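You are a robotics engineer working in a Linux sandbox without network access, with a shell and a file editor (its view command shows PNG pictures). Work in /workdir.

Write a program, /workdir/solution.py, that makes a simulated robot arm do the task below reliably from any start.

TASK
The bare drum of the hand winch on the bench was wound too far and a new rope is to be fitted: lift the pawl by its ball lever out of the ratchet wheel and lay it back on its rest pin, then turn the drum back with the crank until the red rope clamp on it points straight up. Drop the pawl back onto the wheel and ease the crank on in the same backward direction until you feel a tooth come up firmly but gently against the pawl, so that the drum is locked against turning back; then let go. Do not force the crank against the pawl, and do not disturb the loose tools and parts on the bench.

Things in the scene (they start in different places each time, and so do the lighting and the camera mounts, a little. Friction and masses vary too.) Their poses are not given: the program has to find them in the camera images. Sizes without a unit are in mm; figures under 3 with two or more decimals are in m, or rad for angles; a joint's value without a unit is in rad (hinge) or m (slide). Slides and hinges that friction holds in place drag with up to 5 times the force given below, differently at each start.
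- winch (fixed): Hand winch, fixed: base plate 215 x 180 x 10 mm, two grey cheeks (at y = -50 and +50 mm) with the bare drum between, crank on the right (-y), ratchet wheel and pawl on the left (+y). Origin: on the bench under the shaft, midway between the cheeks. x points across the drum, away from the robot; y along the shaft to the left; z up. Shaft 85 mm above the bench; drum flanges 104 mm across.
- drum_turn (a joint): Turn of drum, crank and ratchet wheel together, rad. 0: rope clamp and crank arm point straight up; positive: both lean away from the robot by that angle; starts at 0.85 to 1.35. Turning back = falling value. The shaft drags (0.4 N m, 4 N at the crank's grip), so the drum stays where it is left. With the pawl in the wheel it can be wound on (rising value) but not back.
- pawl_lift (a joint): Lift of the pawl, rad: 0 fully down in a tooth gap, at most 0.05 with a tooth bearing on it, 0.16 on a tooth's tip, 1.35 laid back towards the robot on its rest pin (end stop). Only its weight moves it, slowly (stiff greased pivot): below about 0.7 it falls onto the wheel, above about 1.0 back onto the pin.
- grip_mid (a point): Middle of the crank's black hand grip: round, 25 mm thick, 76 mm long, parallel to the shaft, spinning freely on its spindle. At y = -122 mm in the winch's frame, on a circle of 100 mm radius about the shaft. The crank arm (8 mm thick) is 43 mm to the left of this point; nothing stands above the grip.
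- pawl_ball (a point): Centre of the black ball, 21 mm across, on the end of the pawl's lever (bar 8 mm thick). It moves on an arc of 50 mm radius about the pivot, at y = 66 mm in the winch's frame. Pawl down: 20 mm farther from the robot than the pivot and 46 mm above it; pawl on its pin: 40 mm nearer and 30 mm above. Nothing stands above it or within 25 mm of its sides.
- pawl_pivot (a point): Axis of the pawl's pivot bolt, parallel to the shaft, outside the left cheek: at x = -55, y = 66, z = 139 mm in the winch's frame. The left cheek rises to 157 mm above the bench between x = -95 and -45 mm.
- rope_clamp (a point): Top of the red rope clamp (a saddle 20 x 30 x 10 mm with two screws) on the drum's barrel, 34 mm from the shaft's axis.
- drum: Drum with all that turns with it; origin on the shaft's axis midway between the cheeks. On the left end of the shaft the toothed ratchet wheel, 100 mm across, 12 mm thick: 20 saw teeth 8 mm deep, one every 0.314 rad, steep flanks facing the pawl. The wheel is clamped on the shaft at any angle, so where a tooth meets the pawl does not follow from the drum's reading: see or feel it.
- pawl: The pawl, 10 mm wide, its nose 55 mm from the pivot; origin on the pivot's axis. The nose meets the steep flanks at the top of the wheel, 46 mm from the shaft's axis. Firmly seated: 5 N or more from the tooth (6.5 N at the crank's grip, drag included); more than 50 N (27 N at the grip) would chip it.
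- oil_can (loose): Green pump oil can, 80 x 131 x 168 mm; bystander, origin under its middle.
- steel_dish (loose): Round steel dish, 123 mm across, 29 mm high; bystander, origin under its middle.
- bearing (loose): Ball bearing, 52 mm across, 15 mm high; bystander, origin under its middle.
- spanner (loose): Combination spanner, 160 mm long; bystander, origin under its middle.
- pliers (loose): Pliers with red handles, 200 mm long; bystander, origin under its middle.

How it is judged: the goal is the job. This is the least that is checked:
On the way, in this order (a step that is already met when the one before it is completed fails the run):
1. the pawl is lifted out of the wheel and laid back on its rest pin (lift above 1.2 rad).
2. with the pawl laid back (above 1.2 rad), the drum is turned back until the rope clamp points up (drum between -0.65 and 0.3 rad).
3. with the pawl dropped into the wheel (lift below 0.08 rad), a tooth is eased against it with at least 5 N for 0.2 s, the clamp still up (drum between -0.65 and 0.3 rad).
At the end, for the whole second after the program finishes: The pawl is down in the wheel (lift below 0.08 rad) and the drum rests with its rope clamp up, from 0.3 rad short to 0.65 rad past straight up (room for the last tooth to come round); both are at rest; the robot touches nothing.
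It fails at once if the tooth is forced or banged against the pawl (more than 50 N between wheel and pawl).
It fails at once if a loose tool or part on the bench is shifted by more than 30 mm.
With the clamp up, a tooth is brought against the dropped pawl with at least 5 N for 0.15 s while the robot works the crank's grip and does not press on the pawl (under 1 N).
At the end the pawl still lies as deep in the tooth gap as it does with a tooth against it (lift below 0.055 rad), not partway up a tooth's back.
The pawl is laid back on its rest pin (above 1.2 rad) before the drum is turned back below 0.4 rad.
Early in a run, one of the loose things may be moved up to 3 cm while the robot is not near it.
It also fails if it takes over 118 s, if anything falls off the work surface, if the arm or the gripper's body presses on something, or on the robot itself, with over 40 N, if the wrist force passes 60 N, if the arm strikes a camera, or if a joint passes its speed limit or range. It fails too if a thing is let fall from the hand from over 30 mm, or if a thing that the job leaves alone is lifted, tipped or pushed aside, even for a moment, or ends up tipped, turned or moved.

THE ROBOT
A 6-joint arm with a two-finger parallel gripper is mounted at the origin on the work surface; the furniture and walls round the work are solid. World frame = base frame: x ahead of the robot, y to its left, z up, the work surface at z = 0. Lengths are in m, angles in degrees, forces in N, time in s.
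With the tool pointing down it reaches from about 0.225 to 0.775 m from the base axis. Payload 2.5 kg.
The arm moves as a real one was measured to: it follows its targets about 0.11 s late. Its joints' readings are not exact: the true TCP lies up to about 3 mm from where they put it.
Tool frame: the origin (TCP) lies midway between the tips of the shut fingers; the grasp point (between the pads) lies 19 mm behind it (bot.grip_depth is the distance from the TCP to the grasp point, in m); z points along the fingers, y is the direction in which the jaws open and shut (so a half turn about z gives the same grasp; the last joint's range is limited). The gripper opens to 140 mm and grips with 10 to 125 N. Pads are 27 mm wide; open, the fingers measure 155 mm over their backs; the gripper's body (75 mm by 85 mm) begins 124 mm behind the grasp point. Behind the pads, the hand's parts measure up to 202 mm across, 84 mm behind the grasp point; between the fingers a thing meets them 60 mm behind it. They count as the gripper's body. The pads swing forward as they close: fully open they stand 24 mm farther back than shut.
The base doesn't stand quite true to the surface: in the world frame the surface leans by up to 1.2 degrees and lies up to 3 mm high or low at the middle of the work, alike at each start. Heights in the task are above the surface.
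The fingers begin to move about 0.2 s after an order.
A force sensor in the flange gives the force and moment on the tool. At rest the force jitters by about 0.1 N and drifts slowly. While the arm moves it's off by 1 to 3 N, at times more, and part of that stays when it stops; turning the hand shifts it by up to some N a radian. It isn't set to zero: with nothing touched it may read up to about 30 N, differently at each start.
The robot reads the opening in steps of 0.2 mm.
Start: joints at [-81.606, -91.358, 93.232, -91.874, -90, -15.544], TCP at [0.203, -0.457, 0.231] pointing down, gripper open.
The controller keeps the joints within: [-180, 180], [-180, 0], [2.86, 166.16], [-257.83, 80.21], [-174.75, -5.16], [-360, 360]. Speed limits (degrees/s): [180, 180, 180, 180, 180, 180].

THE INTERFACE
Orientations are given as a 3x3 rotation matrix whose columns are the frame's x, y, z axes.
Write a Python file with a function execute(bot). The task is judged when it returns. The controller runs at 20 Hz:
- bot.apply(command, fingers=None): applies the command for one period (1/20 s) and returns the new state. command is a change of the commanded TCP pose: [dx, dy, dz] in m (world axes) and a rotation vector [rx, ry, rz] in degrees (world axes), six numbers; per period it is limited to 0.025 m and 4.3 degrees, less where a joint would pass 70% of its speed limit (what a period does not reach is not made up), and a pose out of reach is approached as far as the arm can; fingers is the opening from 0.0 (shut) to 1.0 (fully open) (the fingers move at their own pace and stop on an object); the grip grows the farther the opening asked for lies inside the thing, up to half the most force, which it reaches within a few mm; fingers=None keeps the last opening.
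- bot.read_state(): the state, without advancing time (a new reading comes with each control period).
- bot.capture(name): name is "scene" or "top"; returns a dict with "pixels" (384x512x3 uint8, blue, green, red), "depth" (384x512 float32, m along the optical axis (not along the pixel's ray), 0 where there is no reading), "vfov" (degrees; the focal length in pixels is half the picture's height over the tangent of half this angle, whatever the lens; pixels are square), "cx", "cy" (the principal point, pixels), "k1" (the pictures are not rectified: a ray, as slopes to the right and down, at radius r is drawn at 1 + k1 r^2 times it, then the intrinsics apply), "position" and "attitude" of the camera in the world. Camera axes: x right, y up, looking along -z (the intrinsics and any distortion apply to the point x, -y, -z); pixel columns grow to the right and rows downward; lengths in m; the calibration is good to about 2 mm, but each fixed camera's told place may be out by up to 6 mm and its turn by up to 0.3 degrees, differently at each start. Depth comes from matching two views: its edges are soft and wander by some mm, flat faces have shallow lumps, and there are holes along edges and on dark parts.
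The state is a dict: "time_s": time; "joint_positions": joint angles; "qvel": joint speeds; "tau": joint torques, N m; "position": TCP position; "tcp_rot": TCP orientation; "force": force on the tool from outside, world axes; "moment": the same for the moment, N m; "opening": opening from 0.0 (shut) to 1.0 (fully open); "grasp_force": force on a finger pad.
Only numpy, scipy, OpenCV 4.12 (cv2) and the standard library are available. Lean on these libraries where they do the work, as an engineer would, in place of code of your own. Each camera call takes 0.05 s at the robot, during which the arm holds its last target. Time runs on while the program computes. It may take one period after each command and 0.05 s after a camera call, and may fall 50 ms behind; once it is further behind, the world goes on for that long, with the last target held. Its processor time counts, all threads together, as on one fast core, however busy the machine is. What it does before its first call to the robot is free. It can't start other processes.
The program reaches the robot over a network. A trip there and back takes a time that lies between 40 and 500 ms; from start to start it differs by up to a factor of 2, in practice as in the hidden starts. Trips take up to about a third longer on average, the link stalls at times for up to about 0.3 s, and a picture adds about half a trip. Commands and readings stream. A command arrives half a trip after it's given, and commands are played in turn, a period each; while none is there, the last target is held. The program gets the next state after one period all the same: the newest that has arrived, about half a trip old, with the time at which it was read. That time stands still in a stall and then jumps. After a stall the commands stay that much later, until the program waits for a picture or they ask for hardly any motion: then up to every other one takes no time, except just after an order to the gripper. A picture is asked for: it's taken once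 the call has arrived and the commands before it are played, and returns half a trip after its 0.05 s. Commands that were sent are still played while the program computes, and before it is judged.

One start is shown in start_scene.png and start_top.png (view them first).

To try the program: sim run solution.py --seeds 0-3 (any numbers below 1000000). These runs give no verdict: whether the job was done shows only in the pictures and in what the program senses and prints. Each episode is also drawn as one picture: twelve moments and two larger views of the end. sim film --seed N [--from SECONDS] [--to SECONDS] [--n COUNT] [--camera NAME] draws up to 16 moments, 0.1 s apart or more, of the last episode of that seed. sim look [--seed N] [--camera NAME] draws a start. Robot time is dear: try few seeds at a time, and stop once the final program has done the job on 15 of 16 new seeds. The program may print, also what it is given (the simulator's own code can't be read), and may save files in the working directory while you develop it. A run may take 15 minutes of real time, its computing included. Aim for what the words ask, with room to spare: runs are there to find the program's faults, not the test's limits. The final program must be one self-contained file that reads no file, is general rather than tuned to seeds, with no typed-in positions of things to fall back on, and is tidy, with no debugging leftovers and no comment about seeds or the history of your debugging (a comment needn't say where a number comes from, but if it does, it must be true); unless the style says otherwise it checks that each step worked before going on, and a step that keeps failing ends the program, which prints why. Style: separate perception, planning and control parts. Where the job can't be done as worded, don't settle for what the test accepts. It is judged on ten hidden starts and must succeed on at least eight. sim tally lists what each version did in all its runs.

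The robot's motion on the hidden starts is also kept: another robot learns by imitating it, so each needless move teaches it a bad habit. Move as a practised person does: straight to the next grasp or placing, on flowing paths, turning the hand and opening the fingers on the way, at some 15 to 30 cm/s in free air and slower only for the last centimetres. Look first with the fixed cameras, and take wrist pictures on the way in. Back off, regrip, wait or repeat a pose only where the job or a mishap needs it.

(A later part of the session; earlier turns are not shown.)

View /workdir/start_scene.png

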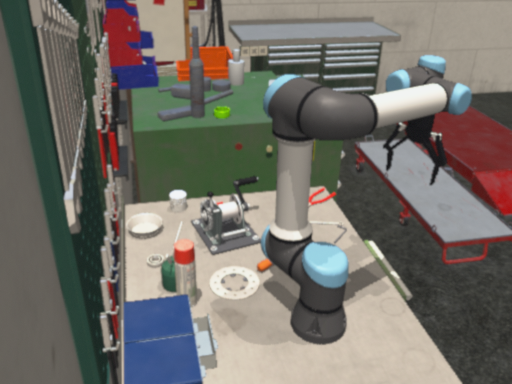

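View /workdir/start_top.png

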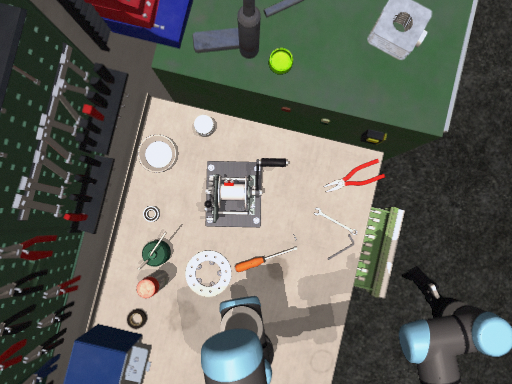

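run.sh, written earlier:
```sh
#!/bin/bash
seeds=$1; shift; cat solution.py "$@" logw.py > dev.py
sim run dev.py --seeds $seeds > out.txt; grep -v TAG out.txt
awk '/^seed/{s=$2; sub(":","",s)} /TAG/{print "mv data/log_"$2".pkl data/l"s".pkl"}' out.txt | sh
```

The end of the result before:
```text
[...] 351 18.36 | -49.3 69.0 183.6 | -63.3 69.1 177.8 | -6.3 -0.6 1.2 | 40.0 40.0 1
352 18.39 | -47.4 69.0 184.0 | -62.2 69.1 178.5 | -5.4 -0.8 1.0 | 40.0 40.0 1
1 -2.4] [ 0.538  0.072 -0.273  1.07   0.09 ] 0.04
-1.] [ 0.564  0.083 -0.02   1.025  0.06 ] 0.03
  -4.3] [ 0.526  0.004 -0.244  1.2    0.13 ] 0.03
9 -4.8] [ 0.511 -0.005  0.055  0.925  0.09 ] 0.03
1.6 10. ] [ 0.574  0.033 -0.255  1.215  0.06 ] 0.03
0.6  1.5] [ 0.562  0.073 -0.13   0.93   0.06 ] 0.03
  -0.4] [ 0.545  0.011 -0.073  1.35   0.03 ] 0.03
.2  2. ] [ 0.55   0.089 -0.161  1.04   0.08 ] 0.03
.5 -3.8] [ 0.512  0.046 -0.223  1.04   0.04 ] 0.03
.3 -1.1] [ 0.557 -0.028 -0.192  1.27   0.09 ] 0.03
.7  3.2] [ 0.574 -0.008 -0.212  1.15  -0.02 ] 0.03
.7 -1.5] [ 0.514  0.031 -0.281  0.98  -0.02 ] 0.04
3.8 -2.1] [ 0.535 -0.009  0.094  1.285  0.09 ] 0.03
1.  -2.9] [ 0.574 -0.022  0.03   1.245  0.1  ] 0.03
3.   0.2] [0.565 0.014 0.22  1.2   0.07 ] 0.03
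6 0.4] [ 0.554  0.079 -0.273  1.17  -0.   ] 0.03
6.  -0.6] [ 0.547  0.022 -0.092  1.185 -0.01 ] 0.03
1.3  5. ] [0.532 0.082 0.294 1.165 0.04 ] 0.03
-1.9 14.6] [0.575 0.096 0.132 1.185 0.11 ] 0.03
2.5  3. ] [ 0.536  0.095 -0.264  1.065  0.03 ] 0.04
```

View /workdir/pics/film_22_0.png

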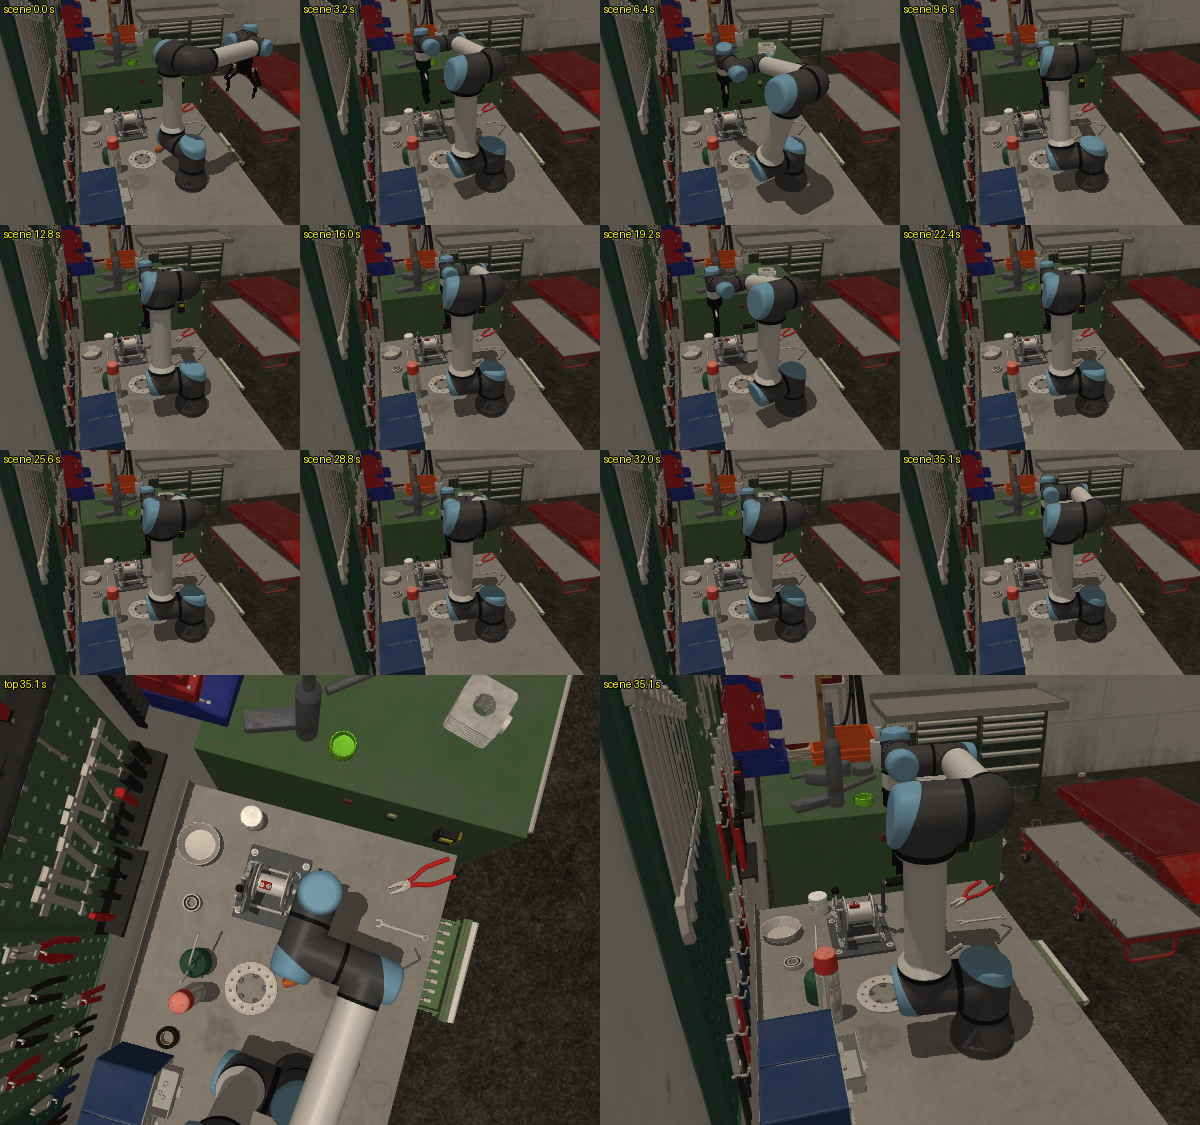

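```bash
cd /workdir; python3 - <<'E'
s=open('solution.py').read()
s=s[:s.index("# -------------------------------------------------------------------- control")]
s=s.replace("from dataclasses","from collections import deque\nfrom dataclasses")
s+='''# -------------------------------------------------------------------- control

HAND_DOWN = np.array([[0.0, -1.0, 0.0], [-1.0, 0.0, 0.0], [0.0, 0.0, -1.0]])
FREE_OPENING = 0.038      # wider than this, the pads are clear of the grip
SQUEEZE_OPENING = 0.021
BLOCKED_FORCE = 32.0
HAND_STIFFNESS = 5000.0   # N/m, arm and fingers together, along the jaws
YIELD_RATE = 1.3e-4       # m/s per N of force that does not turn the crank
TURN_SPEED = 0.6
TURN_ACCELERATION = 1.5
EASE_SPEED = 0.028        # slow enough to stop gently although the force is felt late
SEAT_FORCE = 5.5          # at the grip, on top of the drag
ATTEMPTS = 3


class Arm:
    """The robot, commanded and felt in the winch's frame."""

    def __init__(self, bot, winch):
        self.bot, self.winch = bot, winch
        self.state = bot.read_state()
        self.attitude = np.asarray(self.state["tcp_rot"])
        turned = Rotation.from_matrix(winch.axes.T @ self.attitude @ HAND_DOWN.T)
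        twist, lean, _ = turned.as_euler("ZYX")
        self.pose = np.r_[winch.from_world(self.state["position"]), -lean, twist, self.opening]
        self.free_forces = deque([np.array(self.state["force"])], maxlen=5)

    @property
    def opening(self):
        return self.state["opening"] * FULL_OPENING

    @property
    def force(self):
        """Force on the hand, zeroed on its last readings with open jaws."""
        return (self.state["force"] - np.median(self.free_forces, axis=0)) @ self.winch.axes

    def step(self, pose):
        """Command a pose for one period; tell whether a new reading came back."""
        turned = Rotation.from_euler("ZY", [pose[4], -pose[3]]).as_matrix()
        attitude = self.winch.axes @ turned @ HAND_DOWN
        turn = Rotation.from_matrix(attitude @ self.attitude.T).as_rotvec(degrees=True)
        move = self.winch.axes @ (pose[:3] - self.pose[:3])
        before = self.state["time_s"]
        self.state = self.bot.apply(np.r_[move, turn], fingers=pose[5] / FULL_OPENING)
        self.pose, self.attitude = np.array(pose), attitude
        fresh = self.state["time_s"] > before
        if fresh and self.opening > FREE_OPENING:
            self.free_forces.append(np.array(self.state["force"]))
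        return fresh

    def order_jaws(self, opening):
        self.step(np.r_[self.pose[:5], opening])

    def wait_until(self, condition, complaint, timeout=3.0):
        for _ in range(round(timeout / PERIOD)):
            self.step(self.pose)
            if condition():
                return
        raise StepFailed(complaint)

    def follow(self, route):
        untouched = np.median(self.free_forces, axis=0)
        for pose in trajectory(route):
            self.step(pose)
            if np.linalg.norm(self.state["force"] - untouched) > BLOCKED_FORCE:
                raise StepFailed("the hand ran into something on its way")


class Crank:
    """Works the crank by its grip, yielding to forces that do not turn it."""

    def __init__(self, arm, turn):
        self.arm, self.turn = arm, turn
        self.offset = np.zeros(3)
        self.drag = None

    def pose(self, opening=GRIP_OPENING):
        return grip_pose(self.turn, self.arm.bot.grip_depth, self.offset, opening)

    def confirm_grasp(self):
        arm = self.arm
        arm.wait_until(lambda: arm.state["grasp_force"] > 20
                       and abs(arm.opening - 2 * GRIP_RADIUS) < 0.004,
                       "the fingers did not close on the crank's grip")

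    def release(self):
        self.arm.order_jaws(GRIP_OPENING)
        self.arm.wait_until(lambda: self.arm.opening > 2 * GRIP_RADIUS + 0.004,
                            "the fingers did not open")

    def resistance(self):
        return -self.arm.force @ backward(self.turn)

    def binding(self):
        return self.arm.force + self.resistance() * backward(self.turn)

    def advance(self, speed):
        """Turn back for one period; tell whether a new reading came back."""
        self.turn -= speed * PERIOD
        self.offset += YIELD_RATE * PERIOD * self.binding()
        return self.arm.step(self.pose(SQUEEZE_OPENING))

    def turn_upright(self):
        """Turn the free drum back until the clamp is up, and learn the shaft's drag."""
        felt, speed, give = deque(maxlen=16), 0.0, 0.0
        while self.turn + give > 0.002:
            ease = np.clip(2 - np.linalg.norm(self.binding()) / 10, 0.2, 1)
            speed = min(speed + TURN_ACCELERATION * PERIOD, TURN_SPEED * ease,
                        np.sqrt(TURN_ACCELERATION * (self.turn + give)))
            if self.advance(speed):
                felt.append(self.resistance())
                self.drag = np.median(felt)
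                give = self.drag / HAND_STIFFNESS / CRANK_RADIUS
            if max(self.resistance(), np.linalg.norm(self.binding()) - 10) > BLOCKED_FORCE:
                raise StepFailed("the crank is blocked although the pawl is laid back")
        self.turn += give

    def seat_tooth(self):
        """Ease the crank back until a tooth bears steadily on the pawl."""
        last_turn = self.turn - TOOTH_PITCH - 0.15
        fresh, firm_readings = True, 0
        for _ in range(round(35 / PERIOD)):
            load = self.resistance() - self.drag
            firm_readings = firm_readings + fresh if load > SEAT_FORCE else 0
            if firm_readings >= 8:
                return load
            if self.turn < last_turn:
                break
            # No advance without a new reading, so a stalled link can't add to the push.
            ease = np.clip((SEAT_FORCE + 1 - load) / SEAT_FORCE, 0, 1) if fresh else 0.0
            fresh = self.advance(EASE_SPEED * ease)
        raise StepFailed("no tooth came up against the pawl")


# -------------------------------------------------------------------- the job

def set_pawl_and_take_crank(arm, crank, look, lift, stroke_end, rest_range):
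    """Swing the pawl's lever, go on to the crank, and check the pawl as the jaws close."""
    low, high = rest_range
    for _ in range(ATTEMPTS):
        arm.follow(route_via_lever(arm.pose, lift, stroke_end, crank.pose()))
        arm.order_jaws(SQUEEZE_OPENING)
        # The pawl sinks slowly, so it gets a few looks before the stroke is repeated.
        for _ in range(6):
            lift = look()
            if lift is not None and low < lift < high:
                crank.confirm_grasp()
                return
        if lift is None:
            raise StepFailed("the pawl's ball is not in view")
        crank.release()
    raise StepFailed(f"the pawl stays at a lift of {lift:.2f} rad")


def do_job(bot):
    view = View(bot.capture("top"))
    register_to_robot(view, bot.read_state()["joint_positions"])
    winch = find_winch(view)
    arm = Arm(bot, winch)
    crank = Crank(arm, find_turn(view, winch))

    def look():
        return find_lift(View(bot.capture("top"), view.correction), winch)

    try:
        set_pawl_and_take_crank(arm, crank, look, 0.0, LAID_BACK_LIFT, (1.15, np.inf))
        crank.turn_upright()
        crank.release()
        set_pawl_and_take_crank(arm, crank, look, LIFT_ON_PIN, DROP_LIFT, (-np.inf, 0.25))
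        load = crank.seat_tooth()
        print(f"Drum locked: {load:.1f} N at the grip on top of {crank.drag:.1f} N of drag.")
    finally:
        crank.release()
        arm.follow(route_away(arm.pose))


def execute(bot):
    try:
        do_job(bot)
    except StepFailed as failure:
        print(f"Stopped: {failure}.")
'''
s=s.replace('''def grip_pose(turn, grip_depth):
    return hand_pose(grip_point(turn) - grip_depth * UP, GRIP_OPENING)
''','''def grip_pose(turn, grip_depth, offset, opening):
    return hand_pose(grip_point(turn) - grip_depth * UP + offset, opening)
''').replace('''def trajectory(''','''def route_away(start):
    """Waypoints that draw the open hand clear of the winch."""
    end = backed_off(start, max(start[2] + 0.01, TRAVEL_HEIGHT))
    return [(pose, TRAVEL_SPEED) for pose in np.linspace(start, end, 3)]


def trajectory(''').replace('''    if scores.max() < 0.1:
        raise StepFailed("the pawl's ball is not in view")
    return lifts[scores.argmax()]''','''    return lifts[scores.argmax()] if scores.max() > 0.1 else None''').replace("the black ball shows.","the black ball shows; None if it does not.")
open('solution.py','w').write(s)
E
cat > st.py <<'E'
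import sys
from show import *
import solution
src=open('solution.py').read(); ns={}
exec(src.replace("return lifts[scores.argmax()] if","return (lifts[scores.argmax()],scores.max(),scores[abs(lifts-lifts[scores.argmax()])>.45].max()) if True or"),ns)
ims=[]
for s in sys.argv[1:]:
    d=load(s); w=d['w']; held=d['gf']>30; e=np.diff(held.astype(int)); a=np.nonzero(e>0)[0]; b=np.nonzero(e<0)[0]
    L=[ns['find_lift'](View(c,d['v'].correction),w) for _,n,c in d['caps'] if n=='top']
    out='%s xy %.2f %.2f yaw %.2f th %.2f | '%(s,w.x,w.y,w.yaw,find_turn(d['v'],w))+' '.join('%.2f(%.2f/%.2f)'%l for l in L)
    for i,j in zip(a,b):
        k=np.nonzero(d['o'][:i]>40)[0][-1]; F=d['F']-d['F'][k]
        out+='\n     grasp F %s max|F| %.1f end F %s pos %s t %.1f'%(F[i+2].round(1),np.linalg.norm(F[k:j+4],axis=1).max(),F[j-1].round(1),d['pos'][j-1].round(1),d['t'][j])
    print(out)
    row=[]
    for _,n,c in d['caps']:
        if n=='top':
            u,v=d['v'].project(w.to_world(np.array([-.02,.02,.12]))).astype(int); row.append(cv2.resize(c['pixels'][v-36:v+40,u-34:u+34],None,fx=3,fy=3,interpolation=2))
    ims.append(np.vstack((row+row*3)[1:4]))
while len(ims)>8 and len(ims)%8: ims.append(ims[0]*0)
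cv2.imwrite('pics/c.png',np.vstack([np.hstack(ims[i:i+8]) for i in range(0,len(ims),8)]))
E
./run.sh 3-6; python3 show.py 3 4 5 6; python3 st.py 0 1 3 4 5 6
```

View /workdir/pics/p.png

View /workdir/pics/c.png

```text
seed 3: ran (30.77 s)
  peaks (forces smoothed over 0.04 s; joint_speed as a share of its limit): {'wrist_N': 21.54, 'joint_speed': 0.34}
  printed:
    Drum locked: 7.6 N at the grip on top of 6.6 N of drag.
seed 4: ran (32.06 s)
  peaks (forces smoothed over 0.04 s; joint_speed as a share of its limit): {'wrist_N': 20.83, 'joint_speed': 0.31}
  printed:
    Drum locked: 8.1 N at the grip on top of 8.9 N of drag.
seed 5: ran (32.18 s)
  peaks (forces smoothed over 0.04 s; joint_speed as a share of its limit): {'wrist_N': 25.87, 'joint_speed': 0.3}
  printed:
    Drum locked: 9.0 N at the grip on top of 9.8 N of drag.
seed 6: ran (25.3 s)
  peaks (forces smoothed over 0.04 s; joint_speed as a share of its limit): {'wrist_N': 21.86, 'joint_speed': 0.32}
  printed:
    Drum locked: 8.6 N at the grip on top of 9.6 N of drag.
seed 3 drawn, picture: /workdir/pics/film_26_3.png
seed 4 drawn, picture: /workdir/pics/film_26_4.png
seed 5 drawn, picture: /workdir/pics/film_26_5.png
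seed 6 drawn, picture: /workdir/pics/film_26_6.png
4 run
0 xy 0.54 0.07 yaw -0.27 th 1.07 | 0.09(0.72/0.01) 1.29(0.80/-0.15) 0.07(0.69/0.00) -0.04(0.65/0.01)
     grasp F [12.3 -0.1  5.1] max|F| 17.8 end F [ 7.8 -1.5 -5.7] pos [   1.3 -122.6  164.9] t 15.2
     grasp F [ 3.1 -0.2  2.6] max|F| 22.0 end F [22.   0.9 -0.3] pos [ -19.4 -122.4  162.6] t 31.8
1 xy 0.56 0.08 yaw -0.02 th 1.03 | 0.06(0.64/0.08) 1.26(0.55/0.00) -0.00(0.70/0.09) -0.06(0.72/0.09)
     grasp F [14.5  0.7  6. ] max|F| 20.4 end F [ 10.8  -0.7 -11.7] pos [   1.4 -122.4  162.9] t 14.9
     grasp F [4.3 0.5 1.9] max|F| 23.3 end F [23.1  0.  -1.8] pos [ -11.2 -122.5  162.5] t 28.7
3 xy 0.51 -0.01 yaw 0.05 th 0.93 | 0.09(0.70/0.07) 1.25(0.82/-0.02) 0.08(0.70/0.07) -0.05(0.69/0.07)
     grasp F [10.5  0.1  5. ] max|F| 20.9 end F [ 7.4  0.6 -9.1] pos [  -0.6 -121.8  163.4] t 10.9
     grasp F [-6.4  3.4  3.6] max|F| 13.7 end F [12.7  0.6  1.9] pos [ -25.4 -122.2  159.6] t 27.8
4 xy 0.57 0.03 yaw -0.26 th 1.22 | 0.06(0.62/-0.04) 1.28(0.94/-0.15) 0.05(0.59/-0.04) -0.07(0.65/-0.04)
     grasp F [ 6.1 -1.1 -0.8] max|F| 20.8 end F [  9.4  -0.9 -11.8] pos [  -2.6 -122.6  160.3] t 12.8
     grasp F [-6.1 -0.1  5.1] max|F| 17.1 end F [15.9 -0.5  3.8] pos [ -25.2 -122.6  157. ] t 29.1
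5 xy 0.56 0.07 yaw -0.13 th 0.93 | 0.06(0.83/-0.08) 1.27(0.92/0.02) 0.07(0.77/-0.08) -0.02(0.74/-0.08)
     grasp F [3.4 0.1 0.6] max|F| 25.9 end F [11.1 -0.1 -8. ] pos [  -1.6 -122.3  161.8] t 12.2
     grasp F [-6.2  0.5  5.3] max|F| 19.2 end F [17.5  0.6  5.1] pos [ -24.6 -122.3  158. ] t 28.9
6 xy 0.54 0.01 yaw -0.07 th 1.35 | 0.03(0.46/0.12) 1.32(0.50/0.02) 0.01(0.47/0.13) -0.02(0.45/0.14)
     grasp F [20.  -0.1 -2.4] max|F| 28.9 end F [10.1 -0.1 -4.1] pos [   1.5 -122.   166. ] t 12.4
     grasp F [-6.5  0.4  6.6] max|F| 19.4 end F [18.2 -0.  -0.5] pos [  -2.5 -122.1  165.9] t 22.1
```

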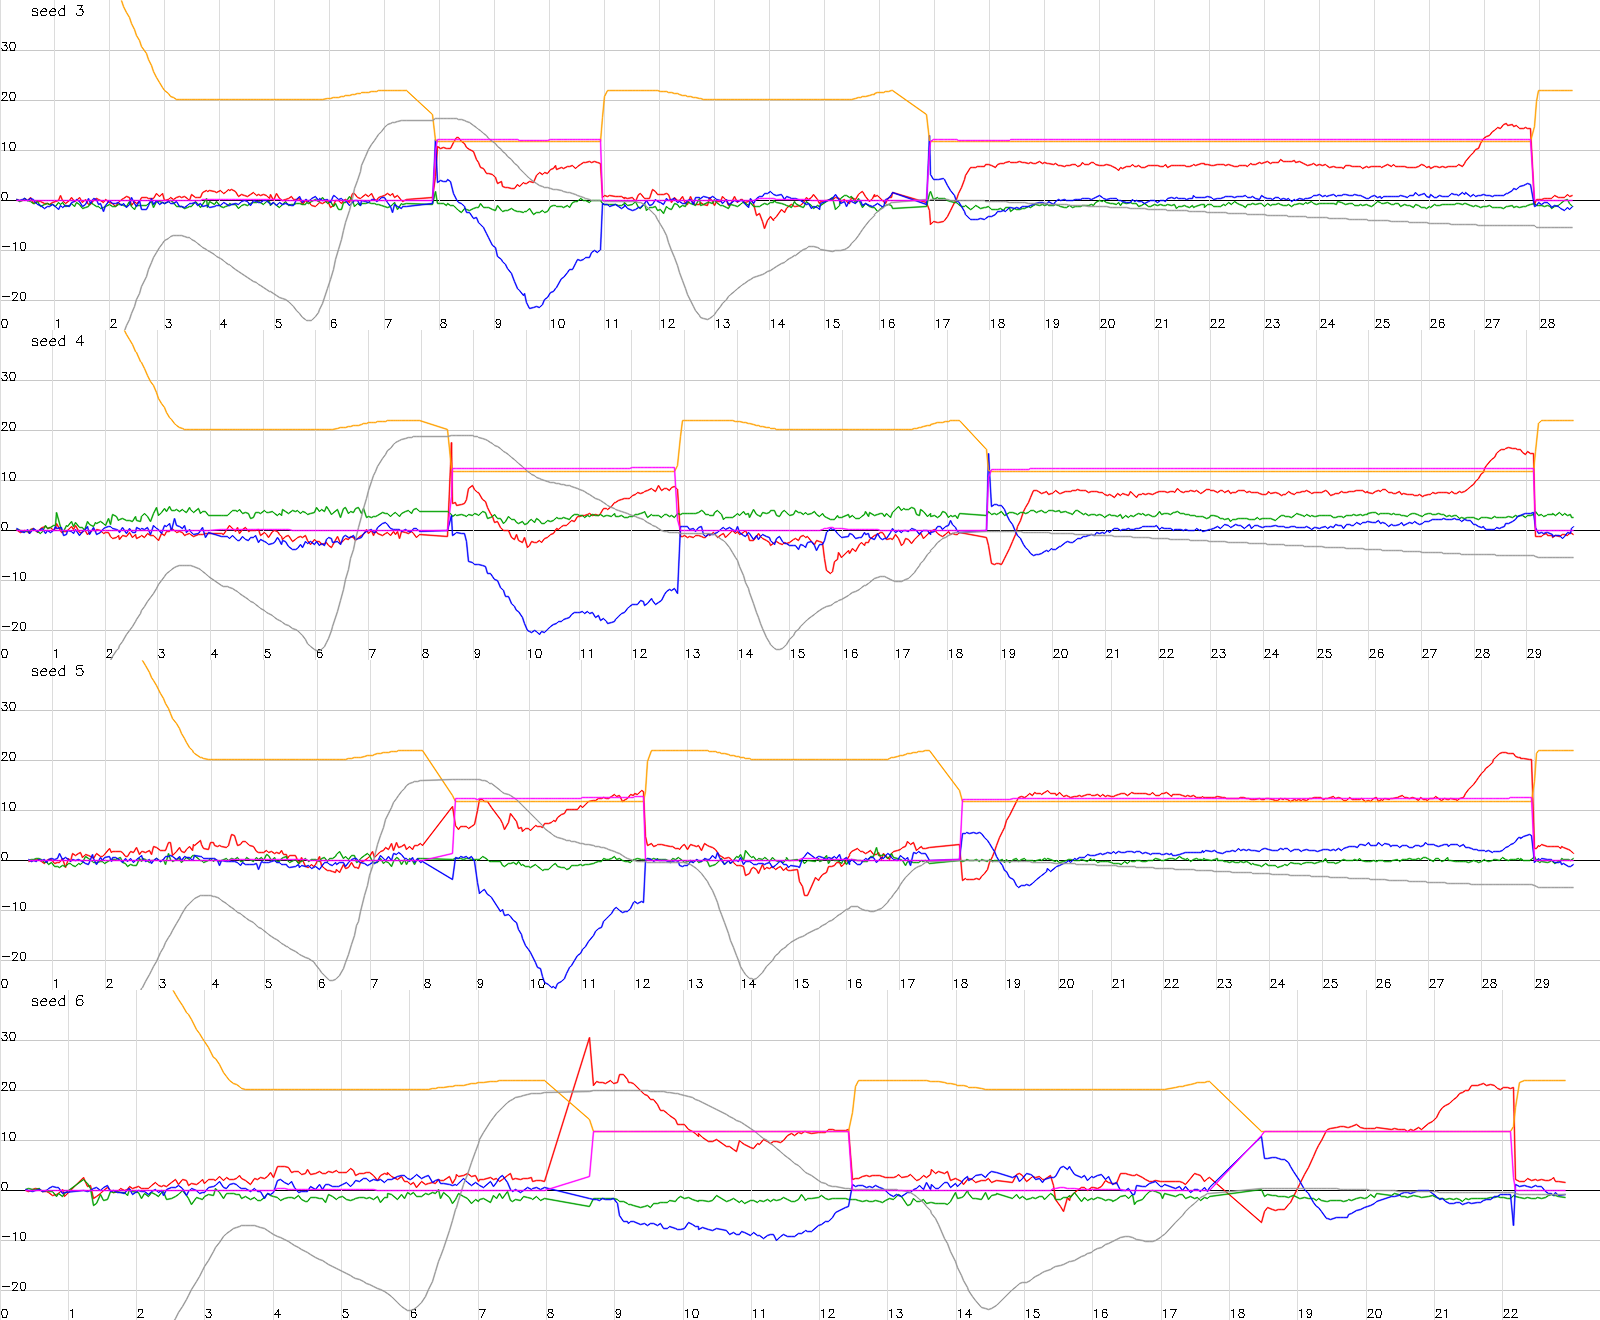

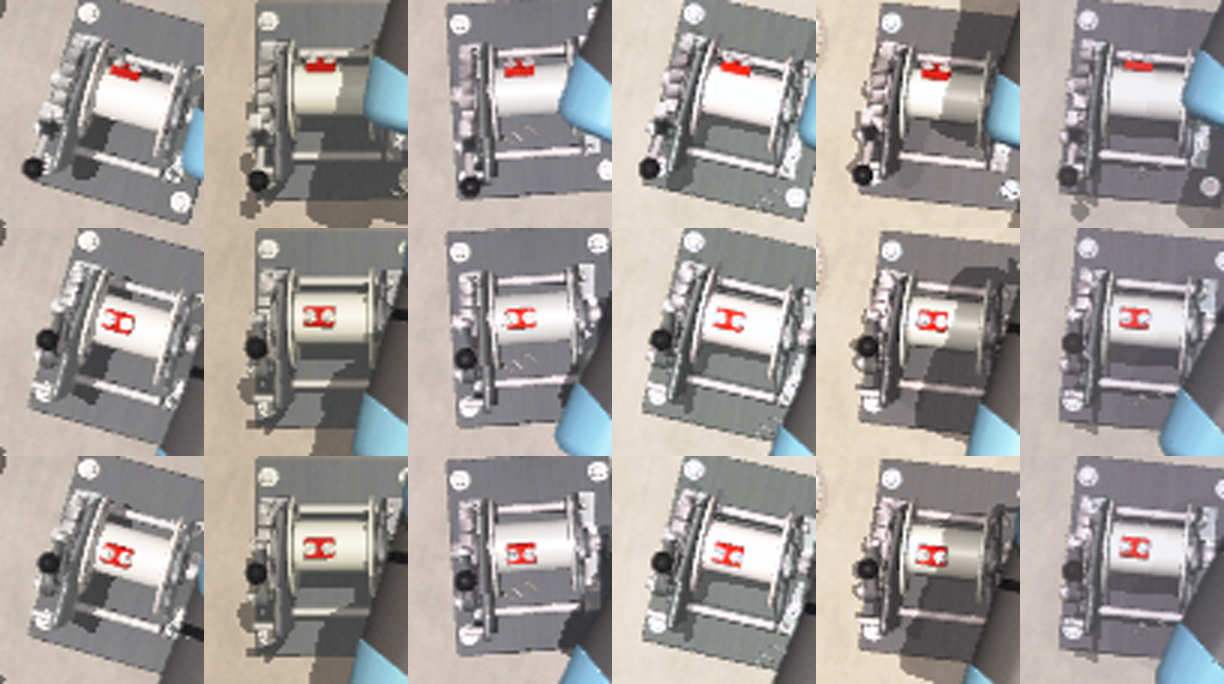

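```bash
cd /workdir; python3 - <<'E'
s=open('solution.py').read()
s=s.replace("PLATE_TOP = 0.010\n","PLATE_MIDDLE = np.array([-0.0027, 0.0, 0.010])\n")
s=s.replace("np.c_[np.vstack(sides), np.full(4 * len(along), PLATE_TOP)]","PLATE_MIDDLE + np.c_[np.vstack(sides), np.zeros(4 * len(along))]")
s=s.replace("[[0.085, 0.076, 0.012], [-0.085, 0.076, 0.012], [-0.085, -0.076, 0.012]]","[[0.083, 0.076, 0.012], [-0.087, 0.076, 0.012], [-0.087, -0.076, 0.012]]")
open('solution.py','w').write(s)
E
sed -i 's/    return lifts\[/    return lifts[/' t.py; python3 t.py; python3 show.py t 4 15.0 16.4 2;python3 show.py t 5 14.8 15.8 2
```

```text
44  x-only 1.035 z-only 1.065 dz -2.6 n 76 sc 0.97 ball 0.71 other -0.01 | 0 [-4.   0.1 -2.4] [ 0.54   0.072 -0.272  1.06   0.14 ] 0.03
41  x-only 0.980 z-only 1.021 dz -3.5 n 60 sc 1.16 ball 0.61 other 0.08 | 1 [ 2. -6. -1.] [ 0.567  0.082 -0.019  1.015  0.11 ] 0.03
54  x-only 1.120 z-only 1.196 dz -7.0 n 69 sc 1.11 ball 0.61 other 0.19 | 2 [-4.3  0.  -4.3] [ 0.528  0.003 -0.244  1.19   0.17 ] 0.03
58  x-only 0.880 z-only 0.925 dz -3.6 n 76 sc 0.91 ball 0.71 other 0.07 | 3 [-1.5  6.9 -4.8] [ 0.513 -0.005  0.056  0.91   0.14 ] 0.03
59  x-only 1.185 z-only 1.207 dz -2.1 n 73 sc 1.06 ball 0.61 other -0.10 | 4 [ 5.6 -1.6 10. ] [ 0.576  0.032 -0.255  1.205  0.11 ] 0.03
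54  x-only 0.870 z-only 0.931 dz -4.8 n 69 sc 1.07 ball 0.81 other -0.09 | 5 [ 0.2 -0.6  1.5] [ 0.565  0.072 -0.131  0.915  0.11 ] 0.03
49  x-only 1.395 z-only 1.370 dz 2.5 n 68 sc 0.81 ball 0.46 other 0.13 | 6 [ 0.1  5.  -0.4] [ 0.547  0.011 -0.073  1.37   0.08 ] 0.03
50  x-only 0.990 z-only 1.036 dz -3.9 n 74 sc 1.04 ball 0.70 other -0.04 | 7 [-1.8  2.2  2. ] [ 0.553  0.088 -0.162  1.03   0.14 ] 0.03
62  x-only 0.965 z-only 1.040 dz -6.4 n 72 sc 1.09 ball 0.56 other 0.00 | 8 [ 0.2  1.5 -3.8] [ 0.515  0.045 -0.222  1.025  0.09 ] 0.03
67  x-only 1.460 z-only 1.285 dz 17.1 n 53 sc 1.22 ball 0.73 other 0.13 | 9 [-6.7 -1.3 -1.1] [ 0.559 -0.028 -0.193  1.285  0.15 ] 0.03
44  x-only 1.090 z-only 1.149 dz -5.3 n 66 sc 0.93 ball 0.41 other 0.09 | 10 [-0.1 -0.7  3.2] [ 0.576 -0.008 -0.209  1.145  0.03 ] 0.03
44  x-only 0.935 z-only 0.982 dz -3.8 n 77 sc 1.15 ball 0.67 other 0.01 | 11 [ 6.7  1.7 -1.5] [ 0.516  0.031 -0.281  0.97   0.03 ] 0.03
60  x-only 1.215 z-only 1.282 dz -6.4 n 67 sc 1.12 ball 0.88 other 0.07 | 12 [-0.2 -3.8 -2.1] [ 0.538 -0.008  0.093  1.28   0.14 ] 0.03
48  x-only 1.180 z-only 1.256 dz -7.1 n 63 sc 0.71 ball 0.52 other 0.07 | 13 [-4.1 -1.  -2.9] [ 0.577 -0.022  0.031  1.255  0.15 ] 0.03
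63  x-only 1.195 z-only 1.195 dz 0.0 n 69 sc 0.87 ball 0.57 other 0.14 | 14 [ 1.8 -3.   0.2] [0.567 0.014 0.22  1.195 0.12 ] 0.03
48  x-only 1.145 z-only 1.167 dz -2.0 n 70 sc 0.70 ball 0.45 other 0.03 | 15 [0.5 0.6 0.4] [ 0.557  0.078 -0.272  1.165  0.07 ] 0.03
64  x-only 1.175 z-only 1.179 dz -0.4 n 68 sc 1.13 ball 0.73 other 0.27 | 16 [ 3.7  6.  -0.6] [ 0.549  0.022 -0.091  1.18   0.04 ] 0.03
50  x-only 1.170 z-only 1.162 dz 0.7 n 72 sc 0.85 ball 0.47 other 0.09 | 17 [ 5.5 -1.3  5. ] [0.534 0.082 0.293 1.165 0.09 ] 0.03
48  x-only 1.220 z-only 1.194 dz 2.4 n 60 sc 0.92 ball 0.70 other -0.10 | 18 [-0.6 -1.9 14.6] [0.577 0.096 0.132 1.195 0.16 ] 0.03
44  x-only 0.995 z-only 1.063 dz -5.8 n 69 sc 0.81 ball 0.43 other 0.00 | 19 [-3.8 -2.5  3. ] [ 0.538  0.095 -0.262  1.05   0.07 ] 0.03
284 15.00 | -90.9 69.1 161.7 | -112.0 68.8 194.3 | -2.4 3.0 -3.0 | 40.0 40.0 0
286 15.12 | -86.7 69.1 159.2 | -103.9 69.1 180.0 | -1.7 3.8 -3.0 | 40.0 40.0 0
288 15.21 | -82.2 69.1 160.9 | -98.4 69.1 171.4 | -1.3 3.4 -3.0 | 40.0 40.0 0
290 15.31 | -79.5 69.1 164.0 | -93.2 69.1 164.5 | -1.4 3.5 -3.5 | 40.0 40.0 0
292 15.42 | -77.4 69.1 167.1 | -88.4 69.1 160.2 | -2.3 3.3 -2.2 | 40.0 40.0 0
294 15.51 | -74.9 69.1 170.1 | -84.6 69.1 160.1 | -2.2 3.0 -4.0 | 40.0 40.0 0
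296 15.62 | -72.2 69.1 172.8 | -80.8 69.1 162.7 | -2.5 3.2 -2.9 | 40.0 40.0 1
298 15.69 | -69.3 69.1 175.2 | -79.1 69.2 164.8 | -8.1 2.5 -0.5 | 40.0 40.0 2
300 15.81 | -66.2 69.1 177.4 | -76.3 69.2 168.4 | -8.3 2.1 0.2 | 40.0 40.0 2
302 15.91 | -62.9 69.1 179.4 | -73.6 69.2 171.3 | -5.9 2.9 -0.6 | 40.0 40.0 1
304 15.98 | -59.4 69.1 181.0 | -71.4 69.2 173.4 | -5.4 2.6 -1.5 | 40.0 40.0 1
306 16.11 | -55.9 69.1 182.4 | -67.7 69.2 176.4 | -4.1 3.1 -1.3 | 40.0 40.0 1
308 16.19 | -52.2 69.1 183.4 | -65.0 69.2 178.1 | -3.7 2.8 -0.9 | 40.0 40.0 1
310 16.32 | -48.5 69.1 184.3 | -61.5 69.2 180.0 | -2.8 2.3 -1.4 | 40.0 40.0 0
275 14.81 | -75.9 69.0 169.3 | -91.0 69.0 161.9 | -2.1 -0.5 -0.8 | 40.0 40.0 0
277 14.88 | -73.2 69.0 172.1 | -88.2 68.9 160.0 | -1.9 0.6 -0.9 | 40.0 40.0 0
279 14.95 | -70.3 69.0 174.6 | -85.0 68.9 160.1 | -2.1 -0.1 -1.0 | 40.0 40.0 0
281 15.12 | -67.2 69.0 176.9 | -79.7 69.0 164.3 | -4.3 -0.4 -1.4 | 40.0 40.0 1
283 15.21 | -64.0 69.0 178.9 | -77.6 69.0 167.1 | -7.0 -0.7 0.7 | 40.0 40.0 2
285 15.26 | -60.5 69.0 180.7 | -76.4 69.0 168.6 | -7.0 -0.1 1.5 | 40.0 40.0 2
287 15.42 | -57.0 69.0 182.1 | -72.0 69.0 173.1 | -3.4 -0.3 0.4 | 40.0 40.0 1
289 15.49 | -53.3 69.0 183.2 | -69.8 69.0 175.0 | -3.7 -0.3 0.7 | 40.0 40.0 1
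291 15.62 | -49.5 69.0 184.0 | -65.8 69.0 177.8 | -2.5 0.8 0.0 | 40.0 40.0 1
293 15.72 | -48.0 69.0 186.9 | -62.4 69.0 179.7 | -1.4 0.3 0.2 | 40.0 40.0 1
```

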